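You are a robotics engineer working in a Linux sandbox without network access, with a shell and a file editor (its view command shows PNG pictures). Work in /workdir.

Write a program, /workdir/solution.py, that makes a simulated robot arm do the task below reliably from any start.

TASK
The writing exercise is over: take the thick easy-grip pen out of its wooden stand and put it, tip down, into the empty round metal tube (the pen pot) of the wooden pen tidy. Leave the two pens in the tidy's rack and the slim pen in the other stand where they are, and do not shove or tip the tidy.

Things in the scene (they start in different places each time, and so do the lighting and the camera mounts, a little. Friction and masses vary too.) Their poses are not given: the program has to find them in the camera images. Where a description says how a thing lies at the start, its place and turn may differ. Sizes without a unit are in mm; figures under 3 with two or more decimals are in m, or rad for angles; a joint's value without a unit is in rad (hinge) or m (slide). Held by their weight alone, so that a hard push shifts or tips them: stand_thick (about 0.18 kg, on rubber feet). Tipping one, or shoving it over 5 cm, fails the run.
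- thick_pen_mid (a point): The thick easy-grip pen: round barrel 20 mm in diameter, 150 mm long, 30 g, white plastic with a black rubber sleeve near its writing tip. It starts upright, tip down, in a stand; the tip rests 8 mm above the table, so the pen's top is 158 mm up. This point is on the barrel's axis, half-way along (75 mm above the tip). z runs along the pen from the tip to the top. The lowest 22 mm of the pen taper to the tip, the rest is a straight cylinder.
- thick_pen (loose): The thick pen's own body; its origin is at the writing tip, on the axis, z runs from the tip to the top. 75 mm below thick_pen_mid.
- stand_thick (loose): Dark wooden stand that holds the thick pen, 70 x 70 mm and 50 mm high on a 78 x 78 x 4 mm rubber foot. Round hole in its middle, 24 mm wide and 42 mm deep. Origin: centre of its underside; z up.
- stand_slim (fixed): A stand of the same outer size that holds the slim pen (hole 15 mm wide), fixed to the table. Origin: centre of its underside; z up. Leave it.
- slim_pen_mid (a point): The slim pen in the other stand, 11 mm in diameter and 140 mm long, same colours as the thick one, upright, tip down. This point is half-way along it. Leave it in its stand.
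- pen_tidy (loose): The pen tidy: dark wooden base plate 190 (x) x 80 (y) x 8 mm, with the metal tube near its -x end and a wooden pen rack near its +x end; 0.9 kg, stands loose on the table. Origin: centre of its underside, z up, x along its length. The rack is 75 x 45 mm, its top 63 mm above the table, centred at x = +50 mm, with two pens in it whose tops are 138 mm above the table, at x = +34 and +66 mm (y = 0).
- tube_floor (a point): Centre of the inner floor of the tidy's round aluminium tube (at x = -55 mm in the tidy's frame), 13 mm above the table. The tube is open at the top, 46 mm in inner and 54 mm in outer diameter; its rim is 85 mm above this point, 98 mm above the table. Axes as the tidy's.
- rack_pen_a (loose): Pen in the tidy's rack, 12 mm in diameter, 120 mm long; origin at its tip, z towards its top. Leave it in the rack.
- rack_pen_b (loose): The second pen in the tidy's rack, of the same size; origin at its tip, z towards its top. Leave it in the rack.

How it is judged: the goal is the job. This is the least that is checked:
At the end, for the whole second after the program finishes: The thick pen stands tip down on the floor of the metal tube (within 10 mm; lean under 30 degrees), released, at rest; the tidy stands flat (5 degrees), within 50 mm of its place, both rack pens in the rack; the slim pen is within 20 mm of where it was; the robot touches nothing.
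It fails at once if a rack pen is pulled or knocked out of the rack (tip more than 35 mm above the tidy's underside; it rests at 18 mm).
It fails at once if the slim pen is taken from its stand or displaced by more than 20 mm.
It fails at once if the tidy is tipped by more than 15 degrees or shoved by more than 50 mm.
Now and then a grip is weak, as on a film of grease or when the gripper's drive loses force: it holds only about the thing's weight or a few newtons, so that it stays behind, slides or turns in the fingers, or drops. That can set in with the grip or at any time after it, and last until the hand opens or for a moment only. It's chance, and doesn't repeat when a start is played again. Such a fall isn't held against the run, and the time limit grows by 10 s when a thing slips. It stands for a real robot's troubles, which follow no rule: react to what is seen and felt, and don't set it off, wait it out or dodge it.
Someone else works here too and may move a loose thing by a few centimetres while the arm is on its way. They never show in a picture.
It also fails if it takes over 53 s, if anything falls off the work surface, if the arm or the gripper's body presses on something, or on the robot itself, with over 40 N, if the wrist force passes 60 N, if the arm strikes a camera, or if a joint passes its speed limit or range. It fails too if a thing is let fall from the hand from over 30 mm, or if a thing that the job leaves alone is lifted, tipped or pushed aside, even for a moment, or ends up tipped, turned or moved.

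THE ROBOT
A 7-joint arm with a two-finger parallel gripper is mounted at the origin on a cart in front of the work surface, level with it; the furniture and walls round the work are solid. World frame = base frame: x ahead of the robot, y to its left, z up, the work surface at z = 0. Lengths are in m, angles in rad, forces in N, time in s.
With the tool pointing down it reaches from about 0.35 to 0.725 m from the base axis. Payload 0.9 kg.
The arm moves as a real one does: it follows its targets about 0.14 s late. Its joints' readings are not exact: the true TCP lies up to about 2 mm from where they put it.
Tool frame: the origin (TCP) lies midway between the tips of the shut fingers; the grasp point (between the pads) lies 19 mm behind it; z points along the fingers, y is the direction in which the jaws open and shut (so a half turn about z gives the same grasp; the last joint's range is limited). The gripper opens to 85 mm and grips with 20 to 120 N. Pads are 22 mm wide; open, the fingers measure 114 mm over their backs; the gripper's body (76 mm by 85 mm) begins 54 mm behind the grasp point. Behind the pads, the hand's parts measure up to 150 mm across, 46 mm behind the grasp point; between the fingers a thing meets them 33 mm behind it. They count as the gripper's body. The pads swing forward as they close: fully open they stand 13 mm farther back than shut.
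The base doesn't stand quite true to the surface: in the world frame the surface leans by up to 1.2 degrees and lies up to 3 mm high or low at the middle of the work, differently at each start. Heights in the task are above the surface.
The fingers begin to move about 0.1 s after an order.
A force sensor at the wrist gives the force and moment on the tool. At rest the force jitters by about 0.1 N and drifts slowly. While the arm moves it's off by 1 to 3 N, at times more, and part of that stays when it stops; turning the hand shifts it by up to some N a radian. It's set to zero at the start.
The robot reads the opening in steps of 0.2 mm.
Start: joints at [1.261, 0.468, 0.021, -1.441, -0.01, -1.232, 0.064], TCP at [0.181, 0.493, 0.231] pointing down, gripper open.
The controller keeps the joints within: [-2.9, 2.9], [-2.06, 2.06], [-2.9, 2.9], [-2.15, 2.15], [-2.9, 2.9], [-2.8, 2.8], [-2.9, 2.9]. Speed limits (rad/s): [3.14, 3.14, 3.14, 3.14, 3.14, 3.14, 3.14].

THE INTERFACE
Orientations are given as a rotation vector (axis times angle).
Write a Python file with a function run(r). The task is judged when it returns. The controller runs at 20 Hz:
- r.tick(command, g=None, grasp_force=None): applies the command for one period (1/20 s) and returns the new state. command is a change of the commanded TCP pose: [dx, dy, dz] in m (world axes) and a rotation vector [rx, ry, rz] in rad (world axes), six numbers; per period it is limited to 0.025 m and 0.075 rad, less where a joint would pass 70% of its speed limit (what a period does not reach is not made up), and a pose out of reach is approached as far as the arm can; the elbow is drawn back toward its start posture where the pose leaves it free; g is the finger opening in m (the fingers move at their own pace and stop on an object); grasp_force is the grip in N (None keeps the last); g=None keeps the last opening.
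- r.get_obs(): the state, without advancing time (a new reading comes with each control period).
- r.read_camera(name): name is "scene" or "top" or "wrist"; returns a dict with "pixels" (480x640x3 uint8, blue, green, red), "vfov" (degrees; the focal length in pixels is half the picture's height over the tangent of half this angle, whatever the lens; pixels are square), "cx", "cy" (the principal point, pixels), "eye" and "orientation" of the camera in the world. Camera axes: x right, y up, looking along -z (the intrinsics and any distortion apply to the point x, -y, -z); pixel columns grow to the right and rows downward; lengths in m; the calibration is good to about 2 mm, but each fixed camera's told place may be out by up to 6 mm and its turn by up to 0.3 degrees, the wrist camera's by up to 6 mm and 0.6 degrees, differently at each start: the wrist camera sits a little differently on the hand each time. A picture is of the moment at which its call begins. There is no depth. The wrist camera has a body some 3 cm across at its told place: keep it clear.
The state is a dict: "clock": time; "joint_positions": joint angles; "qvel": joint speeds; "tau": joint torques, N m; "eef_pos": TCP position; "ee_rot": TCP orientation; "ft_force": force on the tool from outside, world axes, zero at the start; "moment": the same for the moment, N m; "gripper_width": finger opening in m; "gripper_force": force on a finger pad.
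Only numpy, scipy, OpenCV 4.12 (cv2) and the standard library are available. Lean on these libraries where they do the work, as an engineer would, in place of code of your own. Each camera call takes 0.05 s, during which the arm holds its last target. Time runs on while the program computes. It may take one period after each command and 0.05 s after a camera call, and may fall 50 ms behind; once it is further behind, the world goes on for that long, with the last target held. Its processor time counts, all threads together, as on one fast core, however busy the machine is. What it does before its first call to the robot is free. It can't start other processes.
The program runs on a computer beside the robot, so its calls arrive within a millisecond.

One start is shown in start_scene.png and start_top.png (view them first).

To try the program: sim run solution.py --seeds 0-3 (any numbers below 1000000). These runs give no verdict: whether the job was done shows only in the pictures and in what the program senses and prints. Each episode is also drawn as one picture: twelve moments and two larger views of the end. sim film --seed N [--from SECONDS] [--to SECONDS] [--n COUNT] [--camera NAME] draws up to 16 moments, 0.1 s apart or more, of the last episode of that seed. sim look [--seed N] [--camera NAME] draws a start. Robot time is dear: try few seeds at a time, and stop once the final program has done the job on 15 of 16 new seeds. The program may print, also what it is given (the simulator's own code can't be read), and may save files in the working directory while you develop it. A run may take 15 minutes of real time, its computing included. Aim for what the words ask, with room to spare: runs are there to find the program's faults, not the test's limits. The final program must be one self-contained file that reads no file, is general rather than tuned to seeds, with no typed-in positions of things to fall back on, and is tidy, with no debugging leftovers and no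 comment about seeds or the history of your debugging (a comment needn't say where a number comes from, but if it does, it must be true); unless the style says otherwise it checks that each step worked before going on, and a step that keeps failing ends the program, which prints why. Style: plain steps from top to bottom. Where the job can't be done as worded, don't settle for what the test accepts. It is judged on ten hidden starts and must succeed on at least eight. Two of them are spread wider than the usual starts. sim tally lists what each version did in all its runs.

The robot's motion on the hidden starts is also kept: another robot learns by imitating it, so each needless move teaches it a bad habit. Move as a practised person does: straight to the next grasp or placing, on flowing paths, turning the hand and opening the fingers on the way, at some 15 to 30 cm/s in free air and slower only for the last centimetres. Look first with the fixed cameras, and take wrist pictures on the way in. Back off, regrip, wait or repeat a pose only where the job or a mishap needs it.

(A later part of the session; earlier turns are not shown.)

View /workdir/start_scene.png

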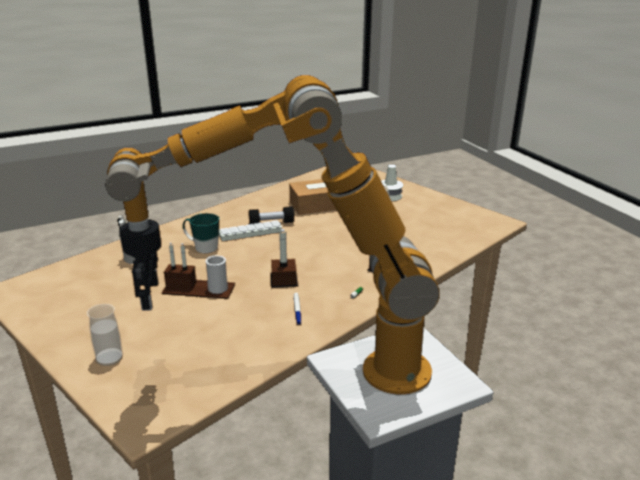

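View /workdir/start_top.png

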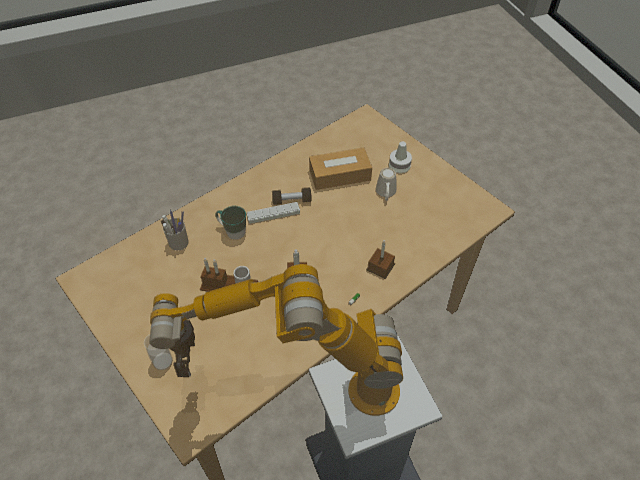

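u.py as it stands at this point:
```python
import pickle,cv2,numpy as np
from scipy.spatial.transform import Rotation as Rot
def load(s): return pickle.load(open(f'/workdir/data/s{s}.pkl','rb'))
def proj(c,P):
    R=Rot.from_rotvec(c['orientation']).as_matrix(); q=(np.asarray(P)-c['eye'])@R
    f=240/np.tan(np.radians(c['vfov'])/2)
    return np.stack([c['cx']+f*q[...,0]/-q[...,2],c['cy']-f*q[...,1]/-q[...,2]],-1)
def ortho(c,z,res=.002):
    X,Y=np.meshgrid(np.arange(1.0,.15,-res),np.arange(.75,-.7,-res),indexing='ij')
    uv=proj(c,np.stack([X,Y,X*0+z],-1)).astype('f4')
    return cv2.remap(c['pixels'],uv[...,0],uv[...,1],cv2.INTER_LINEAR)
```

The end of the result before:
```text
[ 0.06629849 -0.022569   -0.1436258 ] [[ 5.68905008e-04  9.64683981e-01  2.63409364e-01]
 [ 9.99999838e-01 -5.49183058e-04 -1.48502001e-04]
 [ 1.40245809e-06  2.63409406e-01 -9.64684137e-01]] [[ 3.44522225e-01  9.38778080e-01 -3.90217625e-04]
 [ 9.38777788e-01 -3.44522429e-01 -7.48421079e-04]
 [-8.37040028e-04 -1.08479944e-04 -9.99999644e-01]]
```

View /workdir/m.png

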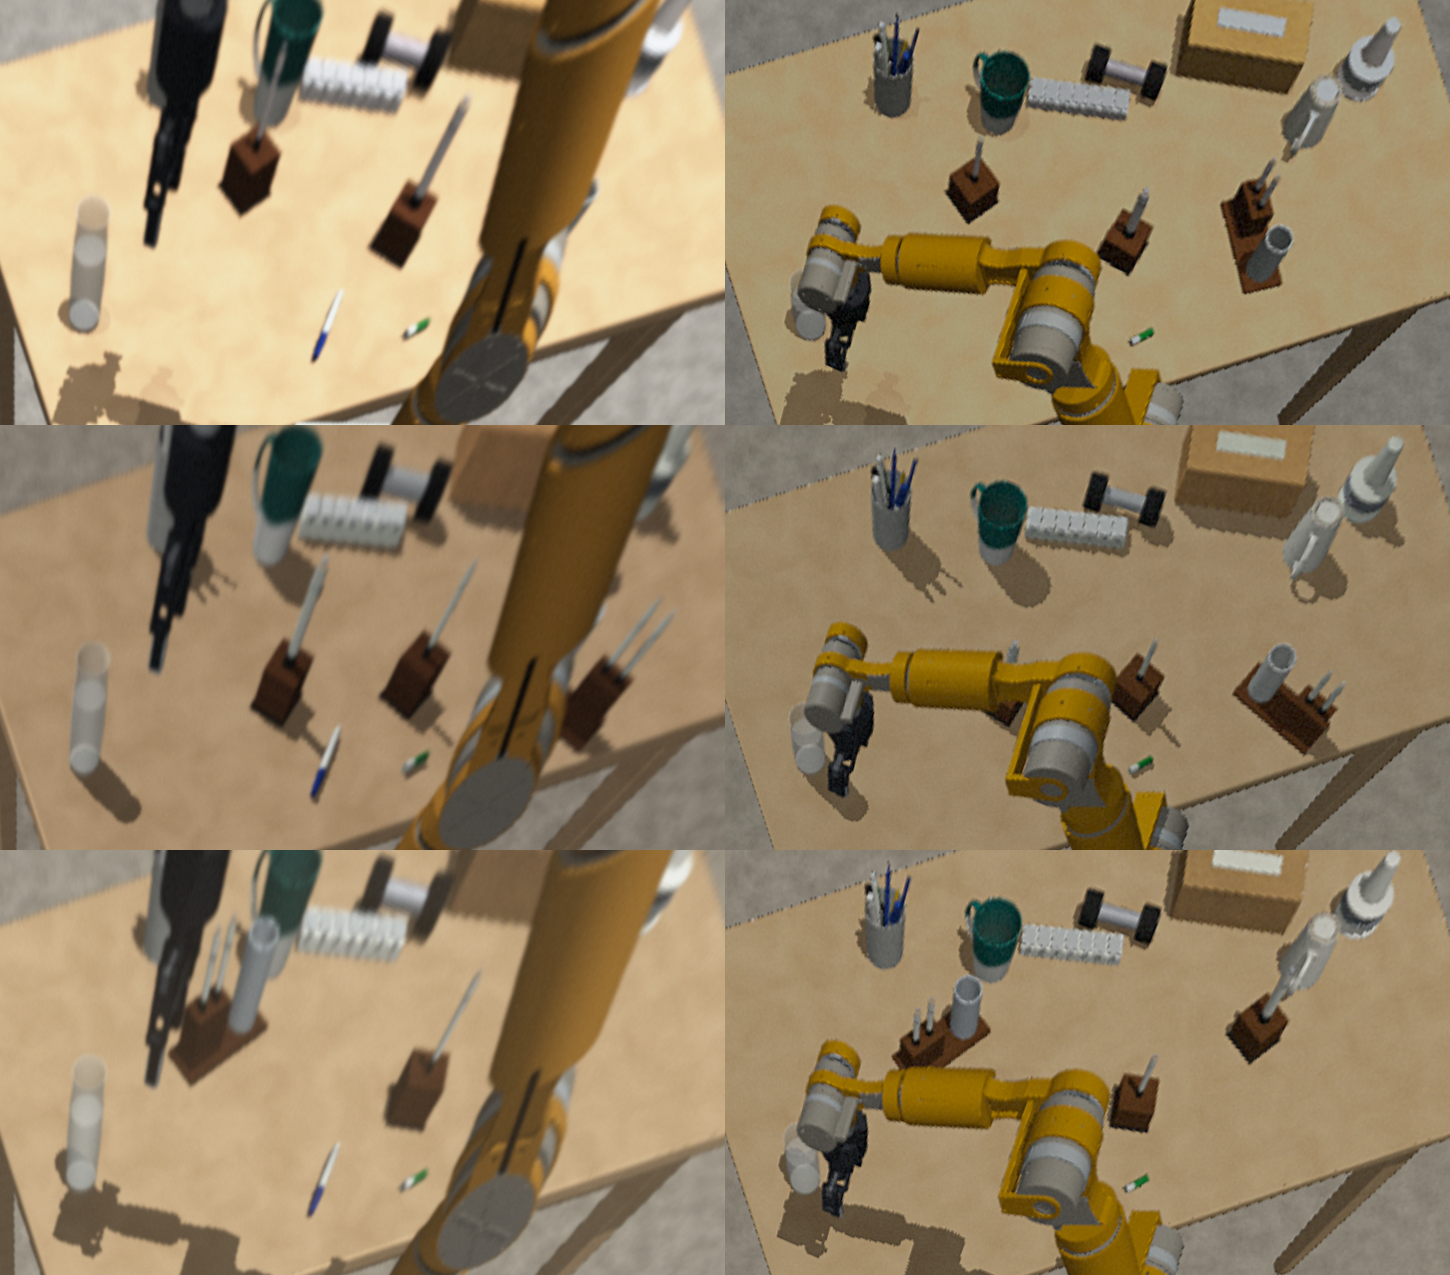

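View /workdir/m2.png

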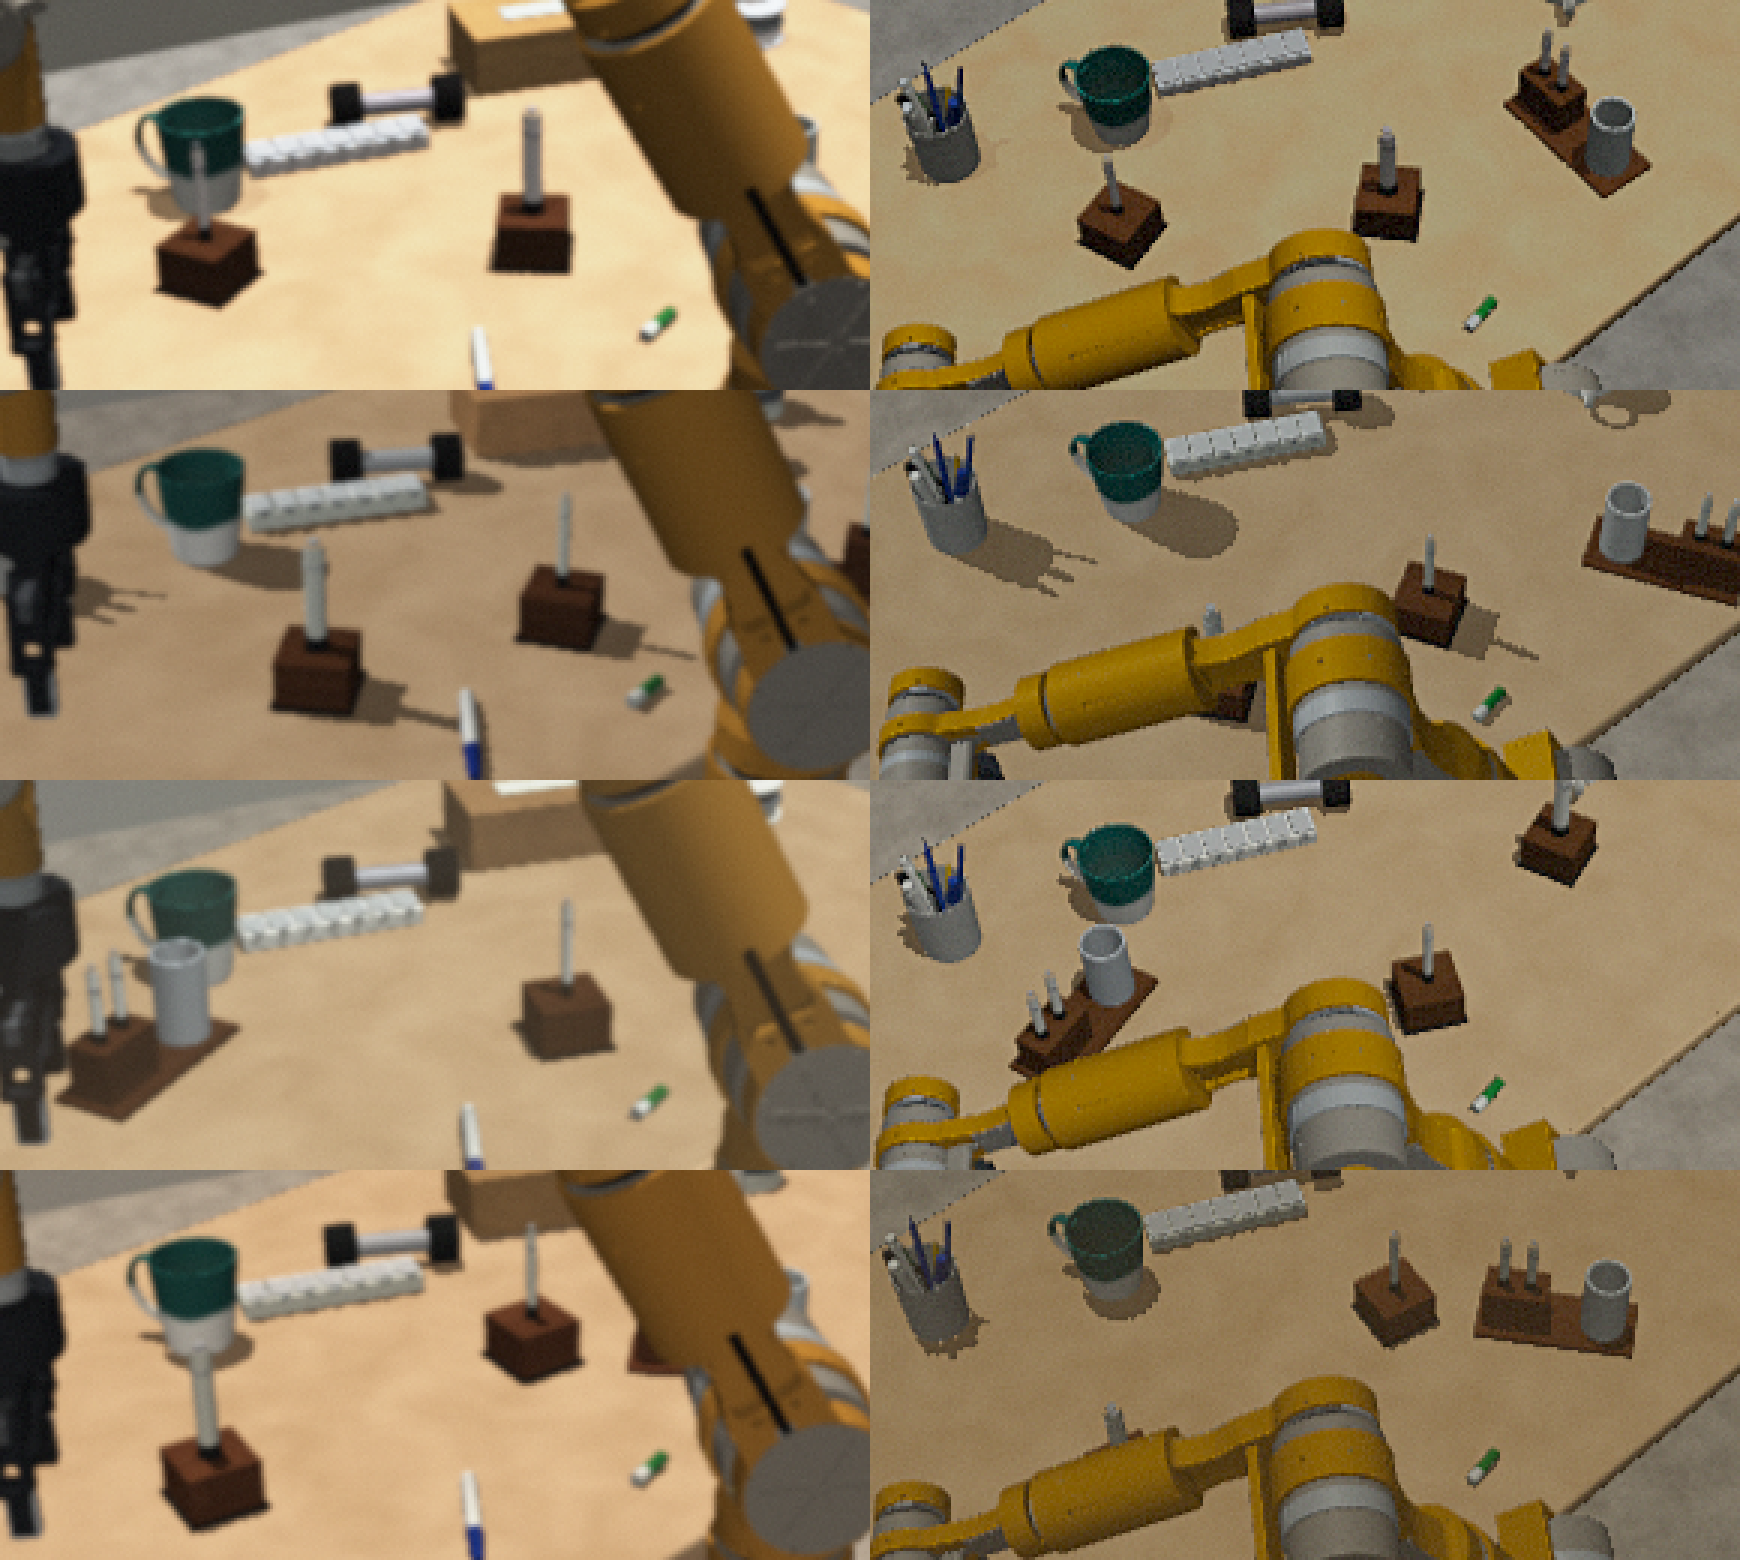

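```bash
cd /workdir; cat >> u.py <<'E'
def tablecol(c):
    r,a=np.meshgrid(np.linspace(.4,.7,25),np.linspace(-.8,.8,60))
    uv=proj(c,np.stack([r*np.cos(a),r*np.sin(a),r*0],-1)).reshape(-1,2).round().astype(int)
    p=c['pixels'][uv[:,1],uv[:,0]].astype(float)
    g=p.min(1); p=p[g>=np.percentile(g,40)]
    return np.median(p,0)
E
python3 - <<'E'
from u import *
T=[]
for s in (5,11,14,17,10,13,12):
  d=load(s);row=[]
  for c in('scene','top'):
    t=tablecol(d[c]);print(s,c,t)
    n=np.log((cv2.GaussianBlur(d[c]['pixels'].astype('f4'),(0,0),.8)+4)/(t+4))[190:320,150:450]
    row+=[np.clip(200+n[...,1]*100,0,255),np.clip(128+(n[...,2]-n[...,1])*300,0,255),np.clip(128+(n[...,0]-n[...,1])*200,0,255)]
  T.append(np.hstack(row))
cv2.imwrite('m2.png',cv2.applyColorMap(np.vstack(T).astype('u1'),cv2.COLORMAP_TURBO))
E
```

View /workdir/m2.png

```text
5 scene [171. 218. 241.]
5 top [113. 152. 169.]
11 scene [109. 142. 170.]
11 top [101. 133. 154.]
14 scene [134. 172. 201.]
14 top [110. 145. 168.]
17 scene [137. 182. 220.]
17 top [ 89. 126. 150.]
10 scene [136. 178. 210.]
10 top [108. 142. 165.]
13 scene [139. 177. 205.]
13 top [107. 141. 160.]
12 scene [143. 182. 210.]
12 top [112. 146. 166.]
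```

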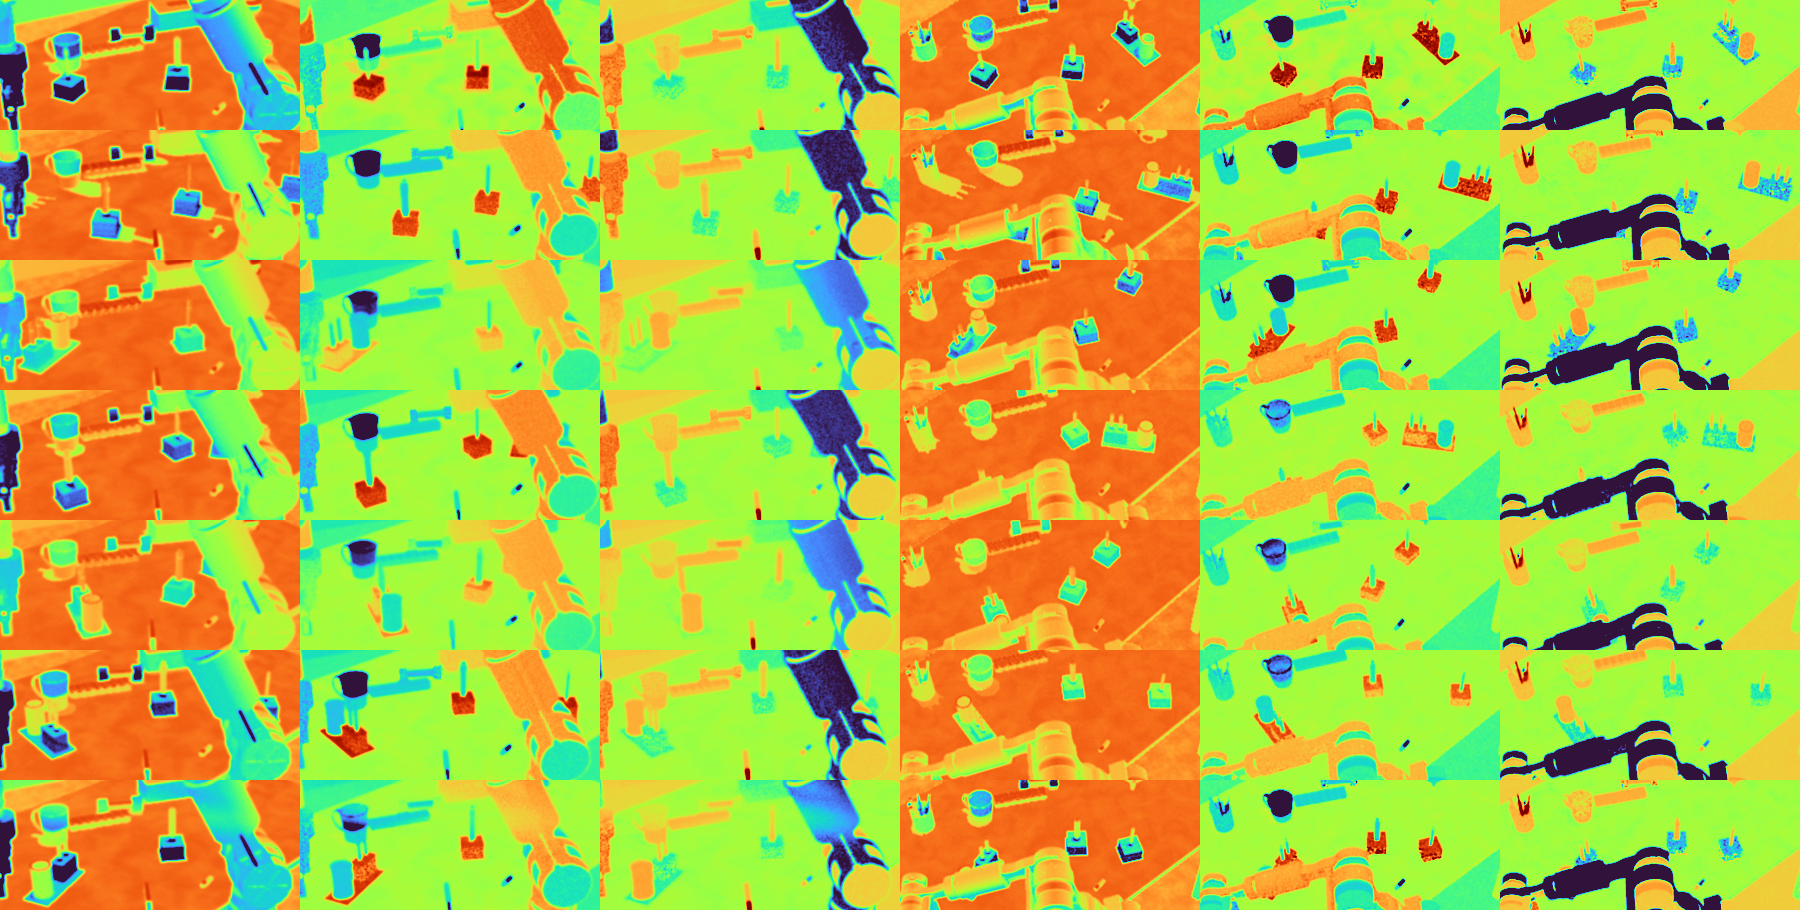

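```bash
cd /workdir; python3 - <<'E'
from u import *
T=[]
for s in range(12):
  d=load(s);im=d['wrist']['pixels'].copy();o=d['obs'];R=Rot.from_rotvec(o['ee_rot'])
  im=(255*(im/255)**.6).astype('u1')
  for sy in(-1,1):
    P=np.array([[.011,sy*.0426,-.05],[.011,sy*.0426,-.013],[-.011,sy*.0426,-.013],[-.011,sy*.0426,-.05]])
    cv2.polylines(im,[proj(d['wrist'],R.apply(P)+o['eef_pos']).round().astype('i4')],True,(0,0,255))
  T.append(im[270:,180:])
cv2.imwrite('m2.png',np.vstack([np.hstack(T[3*k:3*k+3]) for k in range(4)]))
cv2.imwrite('m.png',cv2.resize(np.vstack(T[1:3]),None,fx=3,fy=3))
E
```

View /workdir/m2.png

View /workdir/m.png

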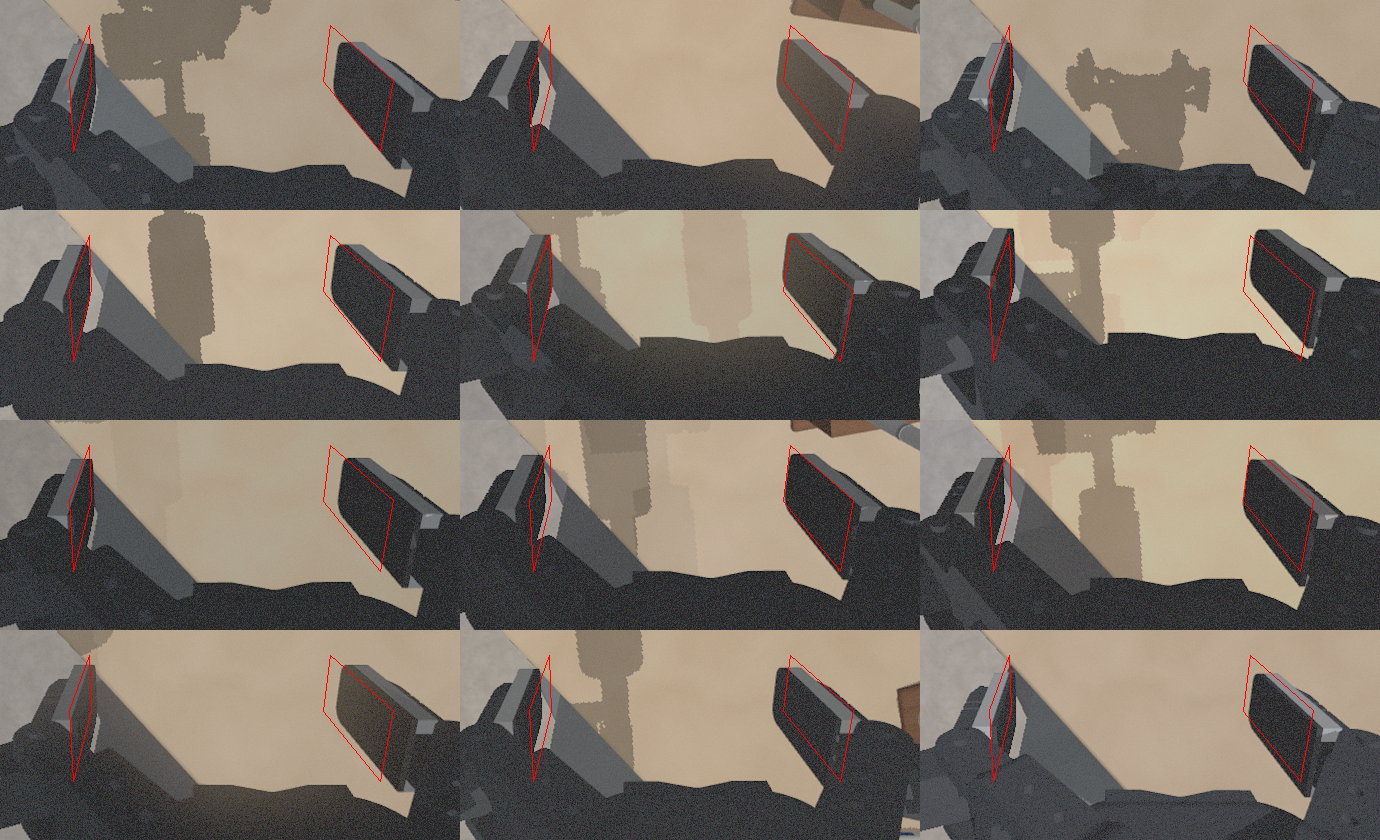

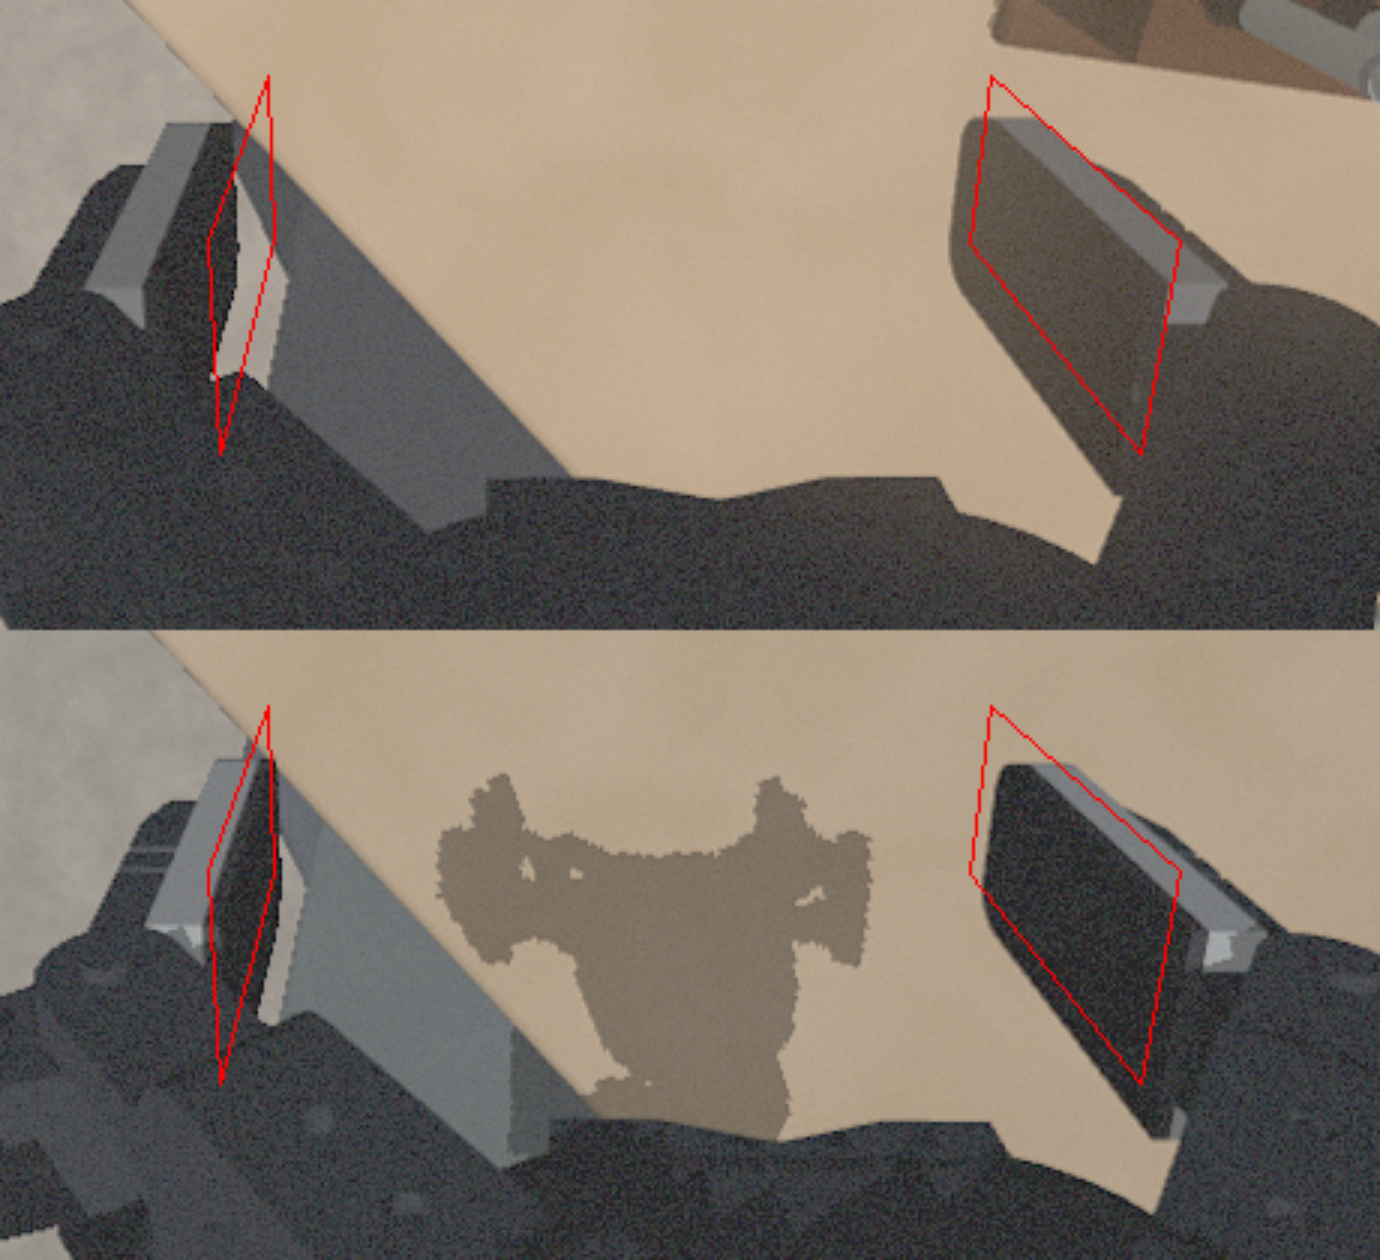

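```bash
cd /workdir; cat > vis.py <<'E'
import itertools
import cv2
import numpy as np
from scipy.optimize import least_squares
from scipy.spatial.transform import Rotation as Rot

cv2.setNumThreads(1)
WOOD, GREY, BLACK = 1, 2, 3

def box(cx, lx, ly, z0, z1):
    return np.array(list(itertools.product((cx - lx / 2, cx + lx / 2), (-ly / 2, ly / 2), (z0, z1))))

def cylinder(cx, radius, z0, z1, n=16):
    a = np.arange(n) * 2 * np.pi / n
    return np.vstack([np.c_[cx + radius * np.cos(a), radius * np.sin(a), np.full(n, z)] for z in (z0, z1)])

STAND = [(np.vstack([box(0, .078, .078, 0, .004), box(0, .070, .070, .004, .050)]), WOOD)]
THICK = STAND + [(cylinder(0, .010, .058, .155), GREY)]
SLIM = STAND + [(cylinder(0, .0055, .055, .146), GREY)]
TIDY = [(box(0, .190, .080, 0, .008), WOOD), (box(.050, .075, .045, .008, .063), WOOD),
        (cylinder(-.055, .027, .008, .098), GREY),
        (cylinder(.034, .006, .068, .136), GREY), (cylinder(.066, .006, .068, .136), GREY)]

def ramp(v, lo, hi):
    return np.clip((v - lo) / (hi - lo), 0, 1)

def place(points, pose):
    x, y, z, yaw = pose
    c, s = np.cos(yaw), np.sin(yaw)
    return points @ np.array([[c, s, 0], [-s, c, 0], [0, 0, 1]]) + (x, y, z)

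class View:
    def __init__(self, shot, shift=0):
        self.eye = shot["eye"] + shift
        self.R = Rot.from_rotvec(shot["orientation"]).as_matrix()
        self.f = 240 / np.tan(np.radians(shot["vfov"]) / 2)
        self.c = np.array([shot["cx"], shot["cy"]])
        self.pixels = shot["pixels"]
        smooth = cv2.GaussianBlur(self.pixels.astype(np.float32), (0, 0), .8)
        log = cv2.log(smooth + 4)
        r, a = np.meshgrid(np.linspace(.4, .7, 25), np.linspace(-.8, .8, 60))
        u, v = self.project(np.c_[(r * np.cos(a)).ravel(), (r * np.sin(a)).ravel(), 0 * r.ravel()]).astype(int).T
        p = log[v, u]
        B, G, R = cv2.split(log - np.median(p[p[:, 0] >= np.percentile(p[:, 0], 40)], 0))
        red, blue = R - G, B - G
        self.wood = ramp(red, .03, .08) * ramp(blue + 1.3 * red, -.04, .04) * ramp(-G, .25, .45)
        self.grey = ramp(blue - red, .08, .24) * ramp(G, -1.2, -.9) * ramp(red, -.4, -.3)
        self.table = ramp(-np.abs(blue - red), -.24, -.08) * ramp(G, -.9, -.6) * (1 - self.wood)

    def project(self, points):
        q = (points - self.eye) @ self.R
        return self.c + self.f * q[..., :2] * (1, -1) / np.maximum(-q[..., 2:], 1e-3)

    def lift(self, uv, z):
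        d = self.R @ np.r_[(uv - self.c) * (1, -1) / self.f, -1]
        return self.eye + d * (z - self.eye[2]) / d[2]

    def draw(self, model, pose):
        solids = [(place(p, pose), label) for p, label in model]
        solids[1:] = sorted(solids[1:], key=lambda s: -np.linalg.norm(s[0].mean(0) - self.eye))
        outlines = [self.project(p) for p, _ in solids]
        lo = np.floor(np.vstack(outlines).min(0)).astype(int)
        hi = np.ceil(np.vstack(outlines).max(0)).astype(int)
        labels = np.zeros((hi - lo + 1)[::-1], np.uint8)
        for uv, (_, label) in zip(outlines, solids):
            cv2.fillConvexPoly(labels, cv2.convexHull(np.int32((uv - lo) * 16)), label, shift=4)
        return labels, lo

    def match(self, model, pose, steps):
        labels, lo = self.draw(model, pose)
        centre = np.r_[pose[:2], .04]
        shifts = np.rint(self.project(centre + steps) - self.project(centre)).astype(int)
        a, b = shifts.min(0), shifts.max(0)
        size = tuple(labels.shape[::-1] + b - a)
        M = np.float32([[1, 0, -(lo + a)[0]], [0, 1, -(lo + a)[1]]])
        wood, grey, table = (cv2.warpAffine(m, M, size, flags=cv2.INTER_NEAREST) for m in (self.wood, self.grey, self.table))
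        score = (cv2.matchTemplate(wood - table - .5 * grey, np.float32(labels == WOOD), cv2.TM_CCORR)
                 + cv2.matchTemplate(.7 * grey - table - wood, np.float32(labels == GREY), cv2.TM_CCORR))
        return score[shifts[:, 1] - a[1], shifts[:, 0] - a[0]] * (np.linalg.norm(centre - self.eye) / self.f * 100) ** 2

def search(views, model, xy, yaws, reach, step=.003):
    g = np.arange(-reach, reach + 1e-6, step)
    steps = np.stack(np.meshgrid(g, g, [0]), -1).reshape(-1, 3)
    scores = np.array([sum(v.match(model, np.r_[xy, 0, yaw], steps) for v in views) for yaw in yaws])
    i, k = np.unravel_index(scores.argmax(), scores.shape)
    return scores[i, k], np.r_[xy + steps[k, :2], 0, yaws[i]]

def survey(views):
    spots = []
    for v in views:
        n, _, stats, centres = cv2.connectedComponentsWithStats(cv2.morphologyEx(np.uint8(v.wood > .5), cv2.MORPH_OPEN, np.ones((3, 3))))
        for area, uv in zip(stats[1:, 4], centres[1:]):
            p = v.lift(uv, .03)[:2]
            if area > 50 and .3 < np.linalg.norm(p) < .78 and p[0] > .1: spots.append((area, p))
    kept = []
    for _, p in sorted(spots, key=lambda s: -s[0]):
        if all(np.linalg.norm(p - q) > .06 for q in kept): kept.append(p)
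    kept = kept[:6]
    tidies = [search(views, TIDY, p, np.radians(np.arange(0, 360, 20)), .075) for p in kept]
    stands = [search(views, STAND, p, np.radians(np.arange(0, 90, 15)), .036)[1] for p in kept]
    thicks, slims = ([search(views, m, s[:2], s[3:], .006, .002) for s in stands] for m in (THICK, SLIM))
    def apart(a, b, c):
        return min(np.linalg.norm(a[1] [:2]- b[1][:2]),np.linalg.norm(a[1] [:2]- c[1][:2]),np.linalg.norm(b[1] [:2]- c[1][:2])) > .08
    opts = sorted((t for t in itertools.product(tidies, thicks, slims) if apart(*t)), key=lambda t: -sum(s for s, _ in t))
    tidy, thick, slim = opts[0]
    tidy = search(views, TIDY, tidy[1][:2], tidy[1][3] + np.radians(np.arange(-12, 13, 4)), .012, .002)
    return tidy, thick, slim, len(kept), [sum(s for s,_ in t) for t in opts[:3]]
E
cat > t1.py <<'E'
from u import *
from vis import *
import time,sys
np.set_printoptions(precision=3,suppress=True)
T=[]
for s in range(20):
    d=load(s);t=time.process_time();V=[View(d[c]) for c in('scene','top')];t1=time.process_time()
    a,b,c,n,o=survey(V);print(s,'%.3f %.3f'%(t1-t,time.process_time()-t1),n,*['%.0f %s'%x for x in(a,b,c)],np.round(o))
    row=[]
    for v in V:
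        im=cv2.resize(v.pixels,None,fx=1.3,fy=1.3)
        for m,p,col in((TIDY,a[1],(0,255,0)),(THICK,b[1],(0,0,255)),(SLIM,c[1],(255,0,0))):
            for P,l in m: cv2.polylines(im,[cv2.convexHull(np.int32((v.project(place(P,p))+.5)*1.3))],True,col)
        row.append(im[245:435,180:620])
    T.append(np.hstack(row))
cv2.imwrite('m.png',np.vstack([np.hstack(T[2*k:2*k+2]) for k in range(10)]))
E
python3 t1.py
```

View /workdir/m.png

```text
0 0.049 0.616 5 110 [0.525 0.349 0.    6.074] 103 [0.616 0.025 0.    1.047] 50 [ 0.504 -0.236  0.     0.   ] [205. 204. 190.]
1 0.042 0.396 3 155 [0.402 0.356 0.    2.653] 49 [ 0.555 -0.253  0.     1.047] 80 [ 0.447 -0.016  0.     1.309] [224. 203. 174.]
2 0.042 0.373 3 186 [0.53  0.105 0.    5.027] 121 [0.583 0.298 0.    1.047] 53 [ 0.531 -0.242  0.     1.309] [341. 328. 193.]
3 0.035 0.377 3 173 [0.565 0.296 0.    1.257] 50 [ 0.403 -0.26   0.     1.309] 92 [0.639 0.027 0.    1.047] [294. 290. 200.]
4 0.032 0.363 3 121 [0.582 0.045 0.    6.074] 93 [0.563 0.227 0.    1.309] 50 [ 0.442 -0.25   0.     1.309] [229. 222.  99.]
5 0.048 0.795 6 95 [ 0.185 -0.336  0.     5.306] 105 [0.613 0.262 0.    0.785] 95 [ 0.511 -0.041  0.     1.047] [292. 289. 282.]
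6 0.034 0.450 4 118 [ 0.515 -0.183  0.     5.794] 93 [ 0.569 -0.013  0.     0.262] 90 [0.61  0.347 0.    0.   ] [279. 263. 260.]
7 0.036 0.620 5 165 [0.406 0.39  0.    2.932] 80 [ 0.627 -0.074  0.     1.047] 82 [ 0.443 -0.159  0.     0.785] [266. 258. 222.]
8 0.035 0.740 6 155 [ 0.53  -0.241  0.     0.838] 51 [0.464 0.218 0.    0.   ] 77 [ 0.653 -0.095  0.     1.047] [262. 251. 195.]
9 0.023 0.684 6 244 [0.568 0.209 0.    1.396] 106 [ 0.454 -0.111  0.     1.309] 53 [ 0.494 -0.323  0.     0.524] [390. 386. 326.]
10 0.028 0.462 4 114 [ 0.489  0.228  0.    -0.07 ] 98 [ 0.496 -0.059  0.     0.785] 53 [ 0.592 -0.246  0.     0.524] [259. 254. 245.]
11 0.033 0.440 4 161 [ 0.435 -0.364  0.     3.979] 67 [0.45  0.198 0.    1.047] 93 [ 0.465 -0.062  0.     1.047] [299. 285. 280.]
12 0.031 0.467 4 127 [0.518 0.293 0.    5.445] 82 [ 0.514 -0.067  0.     1.047] 41 [ 0.416 -0.234  0.     1.309] [219. 216. 209.]
13 0.039 0.351 3 197 [0.588 0.295 0.    3.351] 93 [ 0.605 -0.084  0.     1.309] 57 [ 0.441 -0.35   0.     1.047] [283. 265. 138.]
14 0.050 0.323 3 206 [0.613 0.319 0.    2.234] 42 [ 0.628 -0.309  0.     0.785] 79 [ 0.479 -0.063  0.     1.309] [271. 248. 200.]
15 0.033 0.347 3 106 [ 0.448 -0.373  0.     5.376] 56 [0.469 0.263 0.    0.785] 50 [0.505 0.02  0.    1.309] [185. 172.  17.]
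16 0.029 0.413 4 177 [0.543 0.241 0.    4.677] 97 [ 0.601 -0.068  0.     0.   ] 51 [ 0.572 -0.299  0.     0.785] [317. 314. 312.]
17 0.024 0.456 4 112 [ 0.476 -0.252  0.     0.908] 52 [0.483 0.293 0.    0.   ] 85 [ 0.579 -0.08   0.     0.   ] [238. 224. 148.]
18 0.042 0.339 3 108 [ 0.471 -0.289  0.     2.653] 100 [0.591 0.258 0.    1.047] 75 [ 0.639 -0.114  0.     1.309] [237. 222. 205.]
19 0.028 0.464 4 108 [0.413 0.4   0.    6.074] 49 [ 0.501 -0.21   0.     1.047] 80 [0.549 0.035 0.    1.309] [168. 162. 156.]
```

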